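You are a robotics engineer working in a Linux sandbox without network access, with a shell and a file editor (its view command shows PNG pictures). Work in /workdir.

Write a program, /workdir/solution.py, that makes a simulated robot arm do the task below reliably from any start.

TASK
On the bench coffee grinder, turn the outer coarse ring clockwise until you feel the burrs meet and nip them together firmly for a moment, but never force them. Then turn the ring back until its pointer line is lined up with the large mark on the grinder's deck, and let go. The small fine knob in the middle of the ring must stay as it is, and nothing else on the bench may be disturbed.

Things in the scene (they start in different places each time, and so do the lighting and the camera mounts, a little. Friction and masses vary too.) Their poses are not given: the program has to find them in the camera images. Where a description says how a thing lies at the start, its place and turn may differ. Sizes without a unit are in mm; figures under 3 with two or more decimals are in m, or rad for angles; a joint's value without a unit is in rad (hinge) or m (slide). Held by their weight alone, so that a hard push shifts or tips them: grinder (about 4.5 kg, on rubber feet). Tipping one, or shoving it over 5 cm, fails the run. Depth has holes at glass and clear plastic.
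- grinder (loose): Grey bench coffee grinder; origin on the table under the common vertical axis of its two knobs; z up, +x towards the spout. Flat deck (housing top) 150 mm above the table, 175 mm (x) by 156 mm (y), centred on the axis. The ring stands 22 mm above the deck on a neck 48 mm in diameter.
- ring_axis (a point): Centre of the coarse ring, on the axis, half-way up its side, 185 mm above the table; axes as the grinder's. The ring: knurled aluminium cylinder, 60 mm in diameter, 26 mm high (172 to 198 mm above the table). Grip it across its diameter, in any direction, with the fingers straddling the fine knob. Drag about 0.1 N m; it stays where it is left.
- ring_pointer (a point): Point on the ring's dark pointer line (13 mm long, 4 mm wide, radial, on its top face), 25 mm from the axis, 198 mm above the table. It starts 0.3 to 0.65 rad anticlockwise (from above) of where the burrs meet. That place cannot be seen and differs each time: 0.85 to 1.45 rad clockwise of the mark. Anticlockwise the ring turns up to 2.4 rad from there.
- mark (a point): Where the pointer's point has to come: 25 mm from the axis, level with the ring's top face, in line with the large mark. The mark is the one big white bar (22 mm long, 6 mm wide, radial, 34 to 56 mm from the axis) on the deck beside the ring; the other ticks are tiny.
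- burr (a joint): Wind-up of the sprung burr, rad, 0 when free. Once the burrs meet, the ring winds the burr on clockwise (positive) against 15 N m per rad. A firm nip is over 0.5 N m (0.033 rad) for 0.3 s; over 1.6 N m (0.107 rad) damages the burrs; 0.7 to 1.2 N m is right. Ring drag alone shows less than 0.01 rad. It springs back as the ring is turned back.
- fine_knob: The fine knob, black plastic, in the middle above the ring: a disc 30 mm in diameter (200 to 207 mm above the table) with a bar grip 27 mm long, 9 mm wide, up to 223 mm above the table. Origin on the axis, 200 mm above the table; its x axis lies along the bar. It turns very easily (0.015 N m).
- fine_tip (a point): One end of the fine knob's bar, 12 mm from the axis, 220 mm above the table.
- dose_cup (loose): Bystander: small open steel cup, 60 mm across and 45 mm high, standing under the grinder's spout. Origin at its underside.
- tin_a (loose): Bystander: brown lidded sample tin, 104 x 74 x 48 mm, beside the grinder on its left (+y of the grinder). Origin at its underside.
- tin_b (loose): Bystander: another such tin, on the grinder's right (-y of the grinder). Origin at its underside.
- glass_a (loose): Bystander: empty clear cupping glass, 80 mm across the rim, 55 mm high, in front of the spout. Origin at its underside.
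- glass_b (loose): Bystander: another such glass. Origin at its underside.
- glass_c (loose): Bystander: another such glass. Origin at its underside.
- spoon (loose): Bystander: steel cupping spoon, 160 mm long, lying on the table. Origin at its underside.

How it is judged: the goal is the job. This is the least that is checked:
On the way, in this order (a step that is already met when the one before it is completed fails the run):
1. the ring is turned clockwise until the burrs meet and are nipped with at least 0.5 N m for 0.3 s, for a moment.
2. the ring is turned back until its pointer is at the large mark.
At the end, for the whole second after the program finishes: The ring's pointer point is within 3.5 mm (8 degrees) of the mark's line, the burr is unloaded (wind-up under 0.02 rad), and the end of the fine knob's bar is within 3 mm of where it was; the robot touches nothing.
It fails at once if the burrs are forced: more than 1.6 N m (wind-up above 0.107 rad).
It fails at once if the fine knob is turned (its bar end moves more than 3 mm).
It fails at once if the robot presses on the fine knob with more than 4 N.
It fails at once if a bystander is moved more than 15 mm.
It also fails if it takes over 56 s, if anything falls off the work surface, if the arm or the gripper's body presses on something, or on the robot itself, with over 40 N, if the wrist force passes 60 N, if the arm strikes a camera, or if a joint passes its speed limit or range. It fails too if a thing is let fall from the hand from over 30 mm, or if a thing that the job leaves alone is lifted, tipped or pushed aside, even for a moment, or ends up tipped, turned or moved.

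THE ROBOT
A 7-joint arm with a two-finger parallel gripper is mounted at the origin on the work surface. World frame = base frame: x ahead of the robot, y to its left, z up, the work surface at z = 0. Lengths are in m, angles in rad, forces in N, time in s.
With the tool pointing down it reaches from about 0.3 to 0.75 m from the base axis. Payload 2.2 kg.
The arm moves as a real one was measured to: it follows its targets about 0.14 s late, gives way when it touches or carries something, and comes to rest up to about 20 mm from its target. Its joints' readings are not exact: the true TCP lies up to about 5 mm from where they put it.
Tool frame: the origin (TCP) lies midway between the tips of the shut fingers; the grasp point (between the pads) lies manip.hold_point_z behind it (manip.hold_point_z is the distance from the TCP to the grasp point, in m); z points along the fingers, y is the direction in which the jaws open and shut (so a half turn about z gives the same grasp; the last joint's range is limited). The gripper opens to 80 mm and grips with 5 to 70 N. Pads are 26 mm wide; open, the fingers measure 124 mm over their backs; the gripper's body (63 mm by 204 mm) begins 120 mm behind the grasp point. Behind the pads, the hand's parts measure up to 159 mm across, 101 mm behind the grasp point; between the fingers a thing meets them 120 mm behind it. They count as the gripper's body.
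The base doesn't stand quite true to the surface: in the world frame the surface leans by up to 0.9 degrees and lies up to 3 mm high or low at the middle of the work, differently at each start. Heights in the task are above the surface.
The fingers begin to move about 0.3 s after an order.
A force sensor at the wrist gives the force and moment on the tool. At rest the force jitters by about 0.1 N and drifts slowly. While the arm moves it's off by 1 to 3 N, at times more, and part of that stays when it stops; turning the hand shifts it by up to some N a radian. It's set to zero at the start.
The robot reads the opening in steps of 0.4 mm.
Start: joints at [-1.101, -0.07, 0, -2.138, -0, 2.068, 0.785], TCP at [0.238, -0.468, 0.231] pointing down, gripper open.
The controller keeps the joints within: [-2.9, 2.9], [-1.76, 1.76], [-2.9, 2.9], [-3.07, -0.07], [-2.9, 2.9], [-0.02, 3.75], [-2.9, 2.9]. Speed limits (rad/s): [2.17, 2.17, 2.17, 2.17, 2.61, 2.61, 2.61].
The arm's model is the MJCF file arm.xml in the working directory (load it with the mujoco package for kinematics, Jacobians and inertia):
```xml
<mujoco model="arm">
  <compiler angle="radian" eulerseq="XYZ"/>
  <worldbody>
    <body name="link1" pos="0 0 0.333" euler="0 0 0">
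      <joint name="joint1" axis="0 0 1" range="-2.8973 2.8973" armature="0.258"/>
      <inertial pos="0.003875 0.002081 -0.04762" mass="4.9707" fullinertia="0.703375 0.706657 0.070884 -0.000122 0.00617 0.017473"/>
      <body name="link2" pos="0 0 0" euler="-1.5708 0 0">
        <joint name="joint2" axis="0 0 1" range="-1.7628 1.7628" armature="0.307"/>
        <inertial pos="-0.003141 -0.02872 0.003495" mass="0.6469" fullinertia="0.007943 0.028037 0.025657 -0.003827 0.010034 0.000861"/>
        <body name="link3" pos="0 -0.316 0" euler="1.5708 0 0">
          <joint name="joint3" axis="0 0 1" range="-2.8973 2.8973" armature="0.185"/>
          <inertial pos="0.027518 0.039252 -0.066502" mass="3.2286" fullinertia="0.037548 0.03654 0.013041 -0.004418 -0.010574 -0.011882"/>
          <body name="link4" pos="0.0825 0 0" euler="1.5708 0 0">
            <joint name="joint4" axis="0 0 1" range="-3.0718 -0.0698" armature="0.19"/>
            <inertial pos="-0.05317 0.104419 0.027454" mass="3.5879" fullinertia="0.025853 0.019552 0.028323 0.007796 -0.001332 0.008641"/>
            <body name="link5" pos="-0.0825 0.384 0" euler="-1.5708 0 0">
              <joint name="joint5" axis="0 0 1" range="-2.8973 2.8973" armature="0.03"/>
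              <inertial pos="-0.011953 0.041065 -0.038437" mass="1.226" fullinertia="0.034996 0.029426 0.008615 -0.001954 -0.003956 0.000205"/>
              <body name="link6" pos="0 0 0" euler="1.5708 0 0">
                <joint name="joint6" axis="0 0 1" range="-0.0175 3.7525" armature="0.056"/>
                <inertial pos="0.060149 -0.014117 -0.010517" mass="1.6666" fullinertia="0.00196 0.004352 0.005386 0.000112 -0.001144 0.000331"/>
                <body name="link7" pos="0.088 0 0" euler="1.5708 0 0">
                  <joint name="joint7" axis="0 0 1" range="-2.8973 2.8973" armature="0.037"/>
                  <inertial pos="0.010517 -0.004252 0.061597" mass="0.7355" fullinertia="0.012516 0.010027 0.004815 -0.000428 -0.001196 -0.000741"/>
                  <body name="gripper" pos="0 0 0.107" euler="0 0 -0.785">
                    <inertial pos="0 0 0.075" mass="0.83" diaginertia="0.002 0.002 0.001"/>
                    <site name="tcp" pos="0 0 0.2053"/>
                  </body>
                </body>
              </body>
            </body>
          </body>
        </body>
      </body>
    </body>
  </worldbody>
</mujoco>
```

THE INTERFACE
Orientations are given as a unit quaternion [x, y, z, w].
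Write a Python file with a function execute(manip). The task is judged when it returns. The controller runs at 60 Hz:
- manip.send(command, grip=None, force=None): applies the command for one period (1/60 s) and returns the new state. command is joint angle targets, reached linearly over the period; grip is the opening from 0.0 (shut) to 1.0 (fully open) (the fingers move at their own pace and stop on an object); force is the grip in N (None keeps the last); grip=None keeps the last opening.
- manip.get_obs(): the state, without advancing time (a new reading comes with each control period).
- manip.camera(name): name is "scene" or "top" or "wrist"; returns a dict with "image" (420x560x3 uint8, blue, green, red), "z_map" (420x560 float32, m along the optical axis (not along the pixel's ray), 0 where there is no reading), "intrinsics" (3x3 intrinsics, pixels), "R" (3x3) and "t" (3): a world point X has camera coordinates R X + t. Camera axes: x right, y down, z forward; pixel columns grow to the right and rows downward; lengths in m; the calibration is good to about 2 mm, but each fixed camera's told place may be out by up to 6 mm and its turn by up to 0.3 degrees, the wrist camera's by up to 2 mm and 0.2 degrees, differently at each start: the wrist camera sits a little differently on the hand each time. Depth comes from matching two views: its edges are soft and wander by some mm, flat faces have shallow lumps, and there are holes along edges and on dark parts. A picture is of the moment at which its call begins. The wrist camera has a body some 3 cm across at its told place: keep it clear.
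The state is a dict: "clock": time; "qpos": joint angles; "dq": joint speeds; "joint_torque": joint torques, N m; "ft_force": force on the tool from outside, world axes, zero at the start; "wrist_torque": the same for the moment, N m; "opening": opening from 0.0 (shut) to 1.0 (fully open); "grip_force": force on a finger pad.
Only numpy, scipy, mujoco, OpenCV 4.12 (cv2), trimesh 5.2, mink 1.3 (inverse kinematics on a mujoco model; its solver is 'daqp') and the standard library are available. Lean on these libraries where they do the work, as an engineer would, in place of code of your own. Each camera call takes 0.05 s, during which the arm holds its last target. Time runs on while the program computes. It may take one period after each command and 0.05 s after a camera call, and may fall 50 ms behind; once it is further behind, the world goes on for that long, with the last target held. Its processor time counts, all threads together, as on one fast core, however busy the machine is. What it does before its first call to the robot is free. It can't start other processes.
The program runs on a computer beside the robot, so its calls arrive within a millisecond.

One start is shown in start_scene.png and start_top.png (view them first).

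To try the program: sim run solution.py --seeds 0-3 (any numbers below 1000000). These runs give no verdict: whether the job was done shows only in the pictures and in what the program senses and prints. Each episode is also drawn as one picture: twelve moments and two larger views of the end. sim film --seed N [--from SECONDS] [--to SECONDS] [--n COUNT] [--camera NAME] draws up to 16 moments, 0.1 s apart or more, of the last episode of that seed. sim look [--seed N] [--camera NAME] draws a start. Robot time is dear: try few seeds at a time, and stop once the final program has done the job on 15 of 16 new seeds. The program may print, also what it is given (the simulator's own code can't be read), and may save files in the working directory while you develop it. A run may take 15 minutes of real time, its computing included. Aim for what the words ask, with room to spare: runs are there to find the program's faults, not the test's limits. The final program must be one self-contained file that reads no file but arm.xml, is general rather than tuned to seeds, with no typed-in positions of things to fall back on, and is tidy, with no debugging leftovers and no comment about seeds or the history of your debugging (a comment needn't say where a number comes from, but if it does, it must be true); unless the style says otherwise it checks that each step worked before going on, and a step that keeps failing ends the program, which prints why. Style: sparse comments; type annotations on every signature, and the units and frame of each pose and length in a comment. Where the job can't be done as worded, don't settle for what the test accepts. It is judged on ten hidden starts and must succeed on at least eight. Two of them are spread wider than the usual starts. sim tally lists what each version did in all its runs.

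View /workdir/start_scene.png

View /workdir/start_top.png

```bash
cd /workdir; ls -la; sim --help; sim run --help; nproc
```

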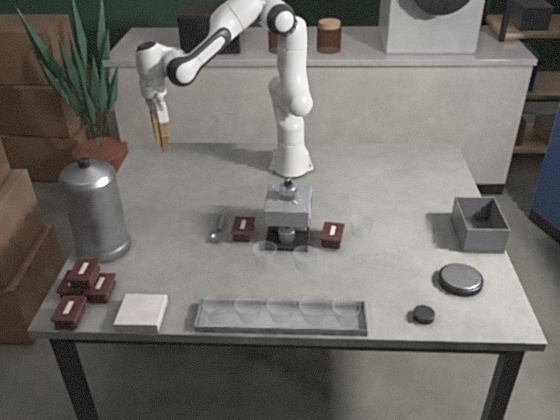

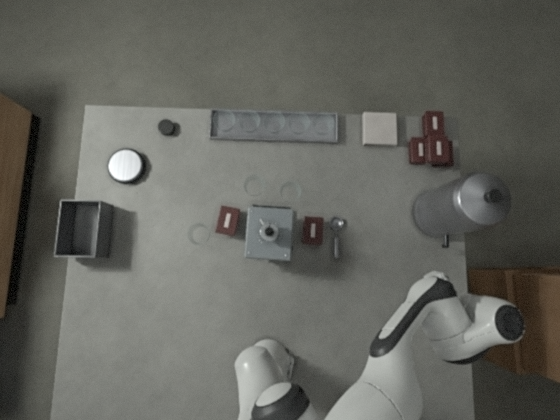

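```text
total 652
drwxr-xr-x  3 agent agent   4096 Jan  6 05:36 .
drwxr-xr-x 23 root  root    4096 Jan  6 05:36 ..
-rw-r--r--  1 agent agent   2533 Jan  1  1970 arm.xml
drwxr-xr-x  2 agent agent   4096 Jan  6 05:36 pics
-rw-r--r--  1 agent agent 350081 Jan  1  1970 start_scene.png
-rw-r--r--  1 agent agent 298587 Jan  1  1970 start_top.png
usage: sim [-h] {run,look,film,tally} ...

positional arguments:
  {run,look,film,tally}

options:
  -h, --help            show this help message and exit
usage: sim run [-h] [--seeds SEEDS] [--film] program

positional arguments:
  program

options:
  -h, --help     show this help message and exit
  --seeds SEEDS
  --film
4
```

```bash
cd /workdir; mkdir -p dev; cat > dev/e0.py <<'E'
import numpy as np, pickle, time
def execute(manip):
    d={n:manip.camera(n) for n in ("scene","top","wrist")}
    d['obs']=manip.get_obs(); print(d['obs'], manip.hold_point_z, [a for a in dir(manip) if a[0]!='_'])
    for n in ("scene","top","wrist"): print(n,d[n]['intrinsics'],d[n]['R'],-d[n]['R'].T@d[n]['t'])
    pickle.dump(d,open('/workdir/dev/e0.pkl','wb'))
E
sim run dev/e0.py --seeds 0; sim look --help; sim film --help; ls pics dev
```

```text
seed 0: ran (1.45 s)
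  peaks (forces smoothed over 0.04 s; joint_speed as a share of its limit): {'wrist_N': 0.04, 'joint_speed': 0.0}
  printed:
    {'clock': 0.15, 'qpos': array([-1.10099500e+00, -6.86564663e-02,  1.03950924e-05, -2.13784271e+00,
           -4.83247927e-06,  2.06782500e+00,  7.85001037e-01]), 'dq': array([-0.00072105,  0.00019469, -0.00029053, -0.00014026, -0.00010644,
           -0.00025431, -0.00049981]), 'joint_torque': array([ -0.08812964, -27.57353283,  -0.12640349,  22.85866708,
             0.6070815 ,   2.40848042,  -0.05553238]), 'ft_force': array([-0.00441575,  0.05741543, -0.02869667]), 'wrist_torque': array([ 0.01190013,  0.00508455, -0.00128047]), 'grip_force': 0.0, 'opening': 1.0017391304347827} 0.0189 ['Unreachable', 'camera', 'get_obs', 'hold_point_z', 'send']
    scene [[563.73290938   0.         276.11201053]
     [  0.         563.73290938 206.18738435]
     [  0.           0.           1.        ]] [[-0.07482488  0.99708157  0.01515188]
     [ 0.56616768  0.05498563 -0.8224541 ]
     [-0.82088696 -0.05296152 -0.56862965]] [2.05167369 0.08714443 1.2206375 ]
    top [[338.60196142   0.         281.45554227]
     [  0.         338.60196142 212.27926789]
     [  0.           0.           1.        ]] [[-0.00731365 -0.99995216 -0.0064959 ]
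     [-0.98730321  0.00825165 -0.15863254]
     [ 0.15867855  0.00525324 -0.98731632]] [ 0.33438096 -0.03852986  1.27594558]
    wrist [[289.71247491   0.         277.43820373]
     [  0.         289.71247491 208.67414978]
     [  0.           0.           1.        ]] [[-8.91283005e-01 -4.53447156e-01 -5.30316261e-04]
     [-4.37434658e-01  8.59500059e-01  2.64406066e-01]
     [-1.19438372e-01  2.35892612e-01 -9.64411298e-01]] [ 0.28894912 -0.53027548  0.4154988 ]
1 run
usage: sim look [-h] [--seed SEED] [--camera CAMERA]

options:
  -h, --help       show this help message and exit
  --seed SEED
  --camera CAMERA
usage: sim film [-h] [--seed SEED] [--from START] [--to STOP] [--n N]
                [--camera CAMERA]

options:
  -h, --help       show this help message and exit
  --seed SEED
  --from START
  --to STOP
  --n N
  --camera CAMERA
dev:
e0.pkl
e0.py

pics:
```

```bash
cd /workdir; cat > dev/v0.py <<'E'
import pickle,numpy as np,cv2,mujoco
d=pickle.load(open('dev/e0.pkl','rb'))
m=mujoco.MjModel.from_xml_path('arm.xml');x=mujoco.MjData(m);x.qpos[:]=d['obs']['qpos'];mujoco.mj_kinematics(m,x)
p=x.site('tcp').xpos;R=x.site('tcp').xmat.reshape(3,3);print(p,R)
c=d['wrist'];print(R.T@(-c['R'].T@c['t']-p),R.T@c['R'].T)
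rows=[]
for n in ('top','scene','wrist'):
    c=d[n];z=c['z_map'];v,u=np.indices(z.shape);K=c['intrinsics']
    P=(np.stack([(u-K[0,2])/K[0,0]*z,(v-K[1,2])/K[1,1]*z,z],-1)-c['t'])@c['R']
    h=cv2.applyColorMap(np.clip((P[...,2]+.02)/.28*255,0,255).astype('u1'),cv2.COLORMAP_TURBO);h[z==0]=0
    rows.append(np.hstack([c['image'],h]))
cv2.imwrite('dev/a.png',np.vstack(rows))
E
python dev/v0.py
```

View /workdir/dev/a.png

```text
[ 0.23764612 -0.46805055  0.2304033 ] [[ 4.52719553e-01 -8.91652751e-01 -6.14147149e-04]
 [-8.91651924e-01 -4.52719970e-01  1.21482586e-03]
 [-1.36123950e-03 -2.36993352e-06 -9.99999074e-01]]
[ 0.07845689 -0.01757444 -0.18520242] [[ 8.16506783e-04 -9.64770024e-01 -2.63093393e-01]
 [ 9.99999528e-01  9.26348416e-04 -2.93457716e-04]
 [ 5.26835355e-04 -2.63093029e-01  9.64770325e-01]]
```

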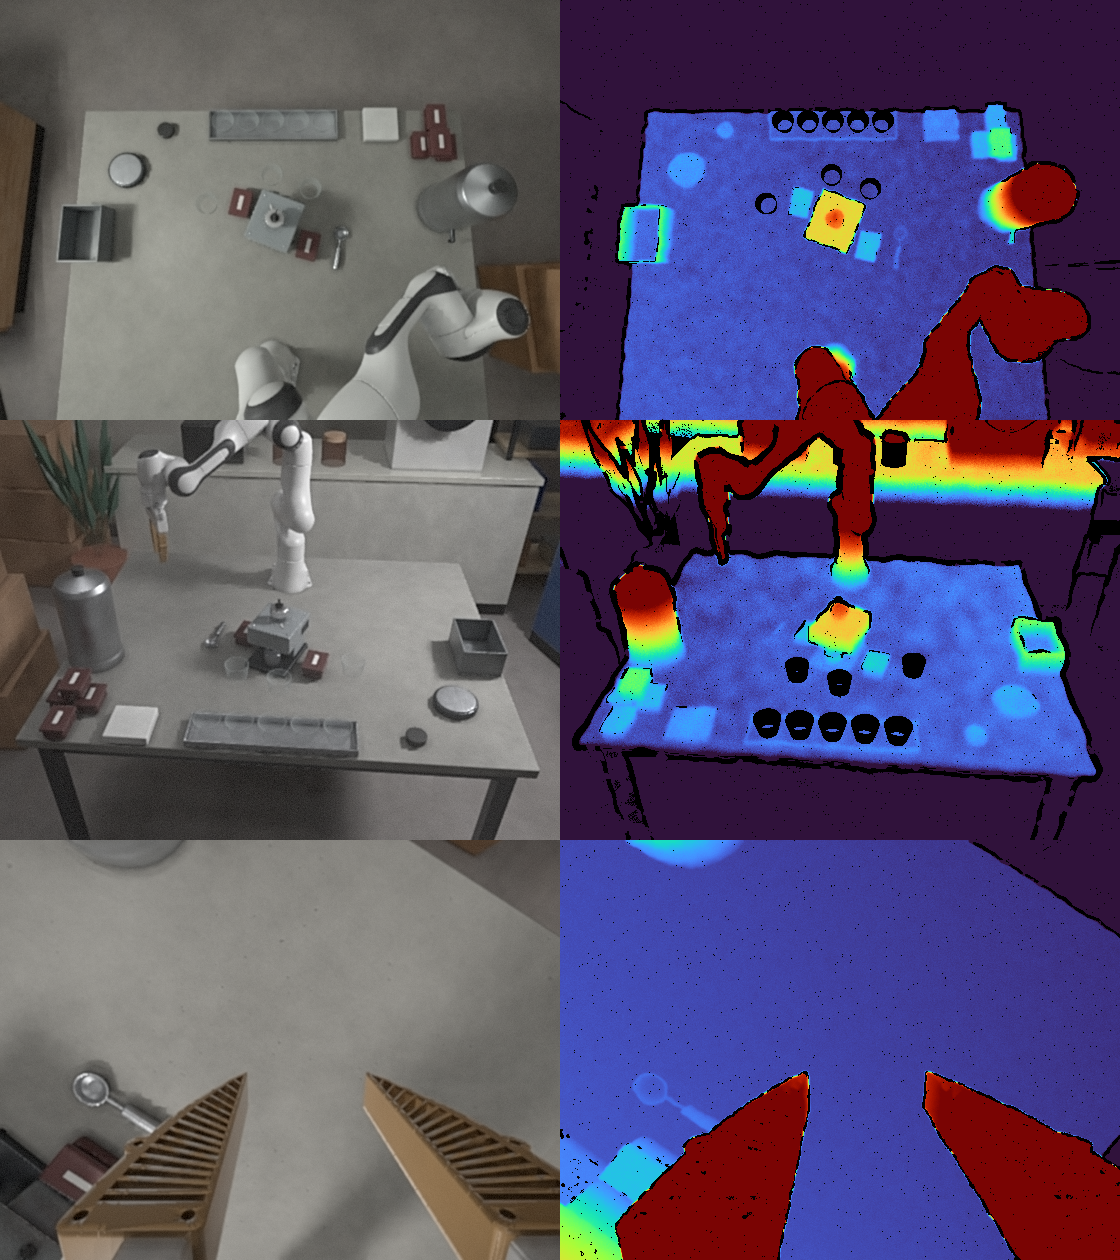

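```bash
cd /workdir; cat > dev/e1.py <<'E'
import numpy as np, pickle, time, mujoco, cv2
from scipy.spatial.transform import Rotation as Rot
m=mujoco.MjModel.from_xml_path('arm.xml');x=mujoco.MjData(m)
def fk(q):
    x.qpos[:]=q;mujoco.mj_kinematics(m,x);mujoco.mj_comPos(m,x);return x.site('tcp').xpos.copy(),x.site('tcp').xmat.reshape(3,3).copy()
def ik(p,R,q):
    q=q.copy();J=np.zeros((6,7))
    for i in range(30):
        a,B=fk(q);mujoco.mj_jacSite(m,x,J[:3],J[3:],0)
        e=np.r_[p-a,Rot.from_matrix(R@B.T).as_rotvec()]
        k=[0,1,3,4,5,6]
        q[k]+=np.clip(np.linalg.solve(J[:,k],e),-.3,.3)
    return q
def down(y): return Rot.from_euler('z',y).as_matrix()@np.diag([1,-1,-1])
def execute(manip):
    c=manip.camera('top');z=c['z_map'];v,u=np.indices(z.shape);K=c['intrinsics']
    P=(np.stack([(u-K[0,2])/K[0,0]*z,(v-K[1,2])/K[1,1]*z,z],-1)-c['t'])@c['R']
    M=(z>0)&(P[...,2]>.125)&(P[...,2]<.24)&(P[...,0]>.25)&(abs(P[...,1])<.35)
    n,l,s,_=cv2.connectedComponentsWithStats(M.astype('u1'));ctr=P[l==1+s[1:,4].argmax()].mean(0);print(ctr)
    q=manip.get_obs()['qpos'].copy();q[2]=0;out=[];log=[]
    def go(p,y,T):
        nonlocal q
        g=ik(np.array(p),down(y),q);n=int(T*60)
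        for i in range(n+60):
            s=min(1,(i+1)/n);s=s**3*(10-15*s+6*s*s);o=manip.send(q+(g-q)*s);o['cmd']=q+(g-q)*s;log.append(o)
        q=g;out.append((manip.camera('wrist'),o));print(p,fk(o['qpos'])[0]-p,(o['qpos']-g).round(4),o['ft_force'].round(2),o['wrist_torque'].round(3))
    go([.238,-.468,.33],-1.1,1)
    go([ctr[0],ctr[1],.33],0,2.5)
    go([ctr[0],ctr[1],.26],0,1)
    go([ctr[0],ctr[1],.26],-.7,2)
    go([ctr[0],ctr[1],.26],1.1,3)
    pickle.dump((c,out,log),open('/workdir/dev/e1_%d.pkl'%(ctr[0]*1e4),'wb'))
E
sim run dev/e1.py --seeds 0-1
cat > dev/v1.py <<'E'
import pickle,numpy as np,cv2,glob,sys
sys.path.insert(0,'dev');from e1 import *
for k,f in enumerate(sorted(glob.glob('dev/e1_*.pkl'))):
  top,out,log=pickle.load(open(f,'rb'));rows=[]
  for c,o in out[1:]:
    p,R=fk(o['qpos']);print(R.T@(-c['R'].T@c['t']-p),Rot.from_matrix(R.T@c['R'].T).as_rotvec())
    z=c['z_map'];v,u=np.indices(z.shape);K=c['intrinsics']
    P=(np.stack([(u-K[0,2])/K[0,0]*z,(v-K[1,2])/K[1,1]*z,z],-1)-c['t'])@c['R']
    h=cv2.applyColorMap(np.clip((P[...,2]-.13)/.11*255,0,255).astype('u1'),cv2.COLORMAP_TURBO);h[z==0]=0
    rows.append(np.hstack([c['image'],h]))
  cv2.imwrite(f'dev/a{k}.png',np.vstack(rows))
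E
python dev/v1.py
```

View /workdir/dev/a0.png

View /workdir/dev/a1.png

```text
seed 0: ran (16.1 s)
  peaks (forces smoothed over 0.04 s; joint_speed as a share of its limit): {'wrist_N': 1.03, 'joint_speed': 0.43}
  printed:
    [ 0.48590187 -0.00814184  0.15779102]
    [0.238, -0.468, 0.33] [ 0.00107383 -0.00287489 -0.00573152] [-0.0007  0.007   0.     -0.0075  0.      0.0178  0.0003] [ 0.03 -0.04 -0.26] [0.015 0.015 0.01 ]
    [np.float64(0.4859018672152574), np.float64(-0.00814183912526488), 0.33] [ 8.22976620e-03  5.26117917e-05 -5.16084817e-03] [-0.0112  0.0336  0.0119  0.0231  0.      0.0023  0.013 ] [-1.07 -0.49 -0.12] [-0.045  0.117  0.003]
    [np.float64(0.4859018672152574), np.float64(-0.00814183912526488), 0.26] [-2.29271782e-03  6.98298048e-05 -1.53309239e-03] [-0.0112  0.0067  0.0119  0.0062  0.     -0.0137  0.0129] [-0.98 -0.19  0.09] [-0.033  0.086 -0.002]
    [np.float64(0.4859018672152574), np.float64(-0.00814183912526488), 0.26] [-0.00229585 -0.00073525 -0.00153172] [-0.0112  0.0067  0.0101  0.0062  0.     -0.0136 -0.0193] [-0.35 -0.04  0.13] [ 0.005  0.032 -0.009]
    [np.float64(0.4859018672152574), np.float64(-0.00814183912526488), 0.26] [-0.00189384 -0.00074314 -0.00142449] [-0.0112  0.0067  0.0101  0.0062  0.     -0.0124  0.0119] [-1.12 -1.24  0.1 ] [-0.163  0.086  0.021]
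seed 1: ran (16.1 s)
  peaks (forces smoothed over 0.04 s; joint_speed as a share of its limit): {'wrist_N': 1.03, 'joint_speed': 0.43}
  printed:
    [0.54142609 0.02263339 0.1502131 ]
    [0.238, -0.468, 0.33] [ 0.00107828 -0.00288025 -0.00572909] [-0.0007  0.007   0.     -0.0075  0.      0.0178  0.0003] [0.16 0.16 0.11] [ 0.008 -0.    -0.009]
    [np.float64(0.5414260881455137), np.float64(0.02263338536851194), 0.33] [-0.00215076 -0.00088473 -0.00480351] [-0.0125 -0.0141  0.0111 -0.0304  0.      0.0246 -0.0099] [0.2  0.6  0.11] [-0.044  0.1    0.014]
    [np.float64(0.5414260881455137), np.float64(0.02263338536851194), 0.26] [-0.00118298 -0.00084927 -0.00270499] [-0.0125  0.0115  0.0111  0.01    0.     -0.0137 -0.0099] [0.4  0.72 0.07] [-0.04   0.054  0.022]
    [np.float64(0.5414260881455137), np.float64(0.02263338536851194), 0.26] [-0.00117447 -0.00084337 -0.00270074] [-0.0125  0.0115  0.0111  0.01    0.     -0.0137 -0.0194] [0.22 0.27 0.24] [ 0.014 -0.001 -0.   ]
    [np.float64(0.5414260881455137), np.float64(0.02263338536851194), 0.26] [-0.00078456 -0.00083104 -0.00259842] [-0.0125  0.0115  0.0111  0.01    0.     -0.0125  0.0119] [-0.03  1.19 -0.07] [-0.114  0.05   0.019]
seed 0 drawn, picture: /workdir/pics/film_3_0.png
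seed 1 drawn, picture: /workdir/pics/film_3_1.png
2 run
[ 0.07845949 -0.01757819 -0.18520896] [-0.20862421 -0.20926959  1.55978895]
[ 0.07845849 -0.01757686 -0.18519985] [-0.20863805 -0.20928106  1.55979169]
[ 0.07846065 -0.01757862 -0.18520483] [-0.20862443 -0.20927747  1.55978904]
[ 0.07845612 -0.01757909 -0.18520322] [-0.20863292 -0.20928778  1.55979392]
[ 0.07845852 -0.01757776 -0.1852055 ] [-0.20862525 -0.20927044  1.559788  ]
[ 0.07845846 -0.01757933 -0.18520441] [-0.20862645 -0.20927696  1.55978598]
[ 0.07845958 -0.01757438 -0.18520121] [-0.20863056 -0.20927103  1.55979524]
[ 0.07845553 -0.01757814 -0.18520324] [-0.20863628 -0.20927829  1.55978828]
```

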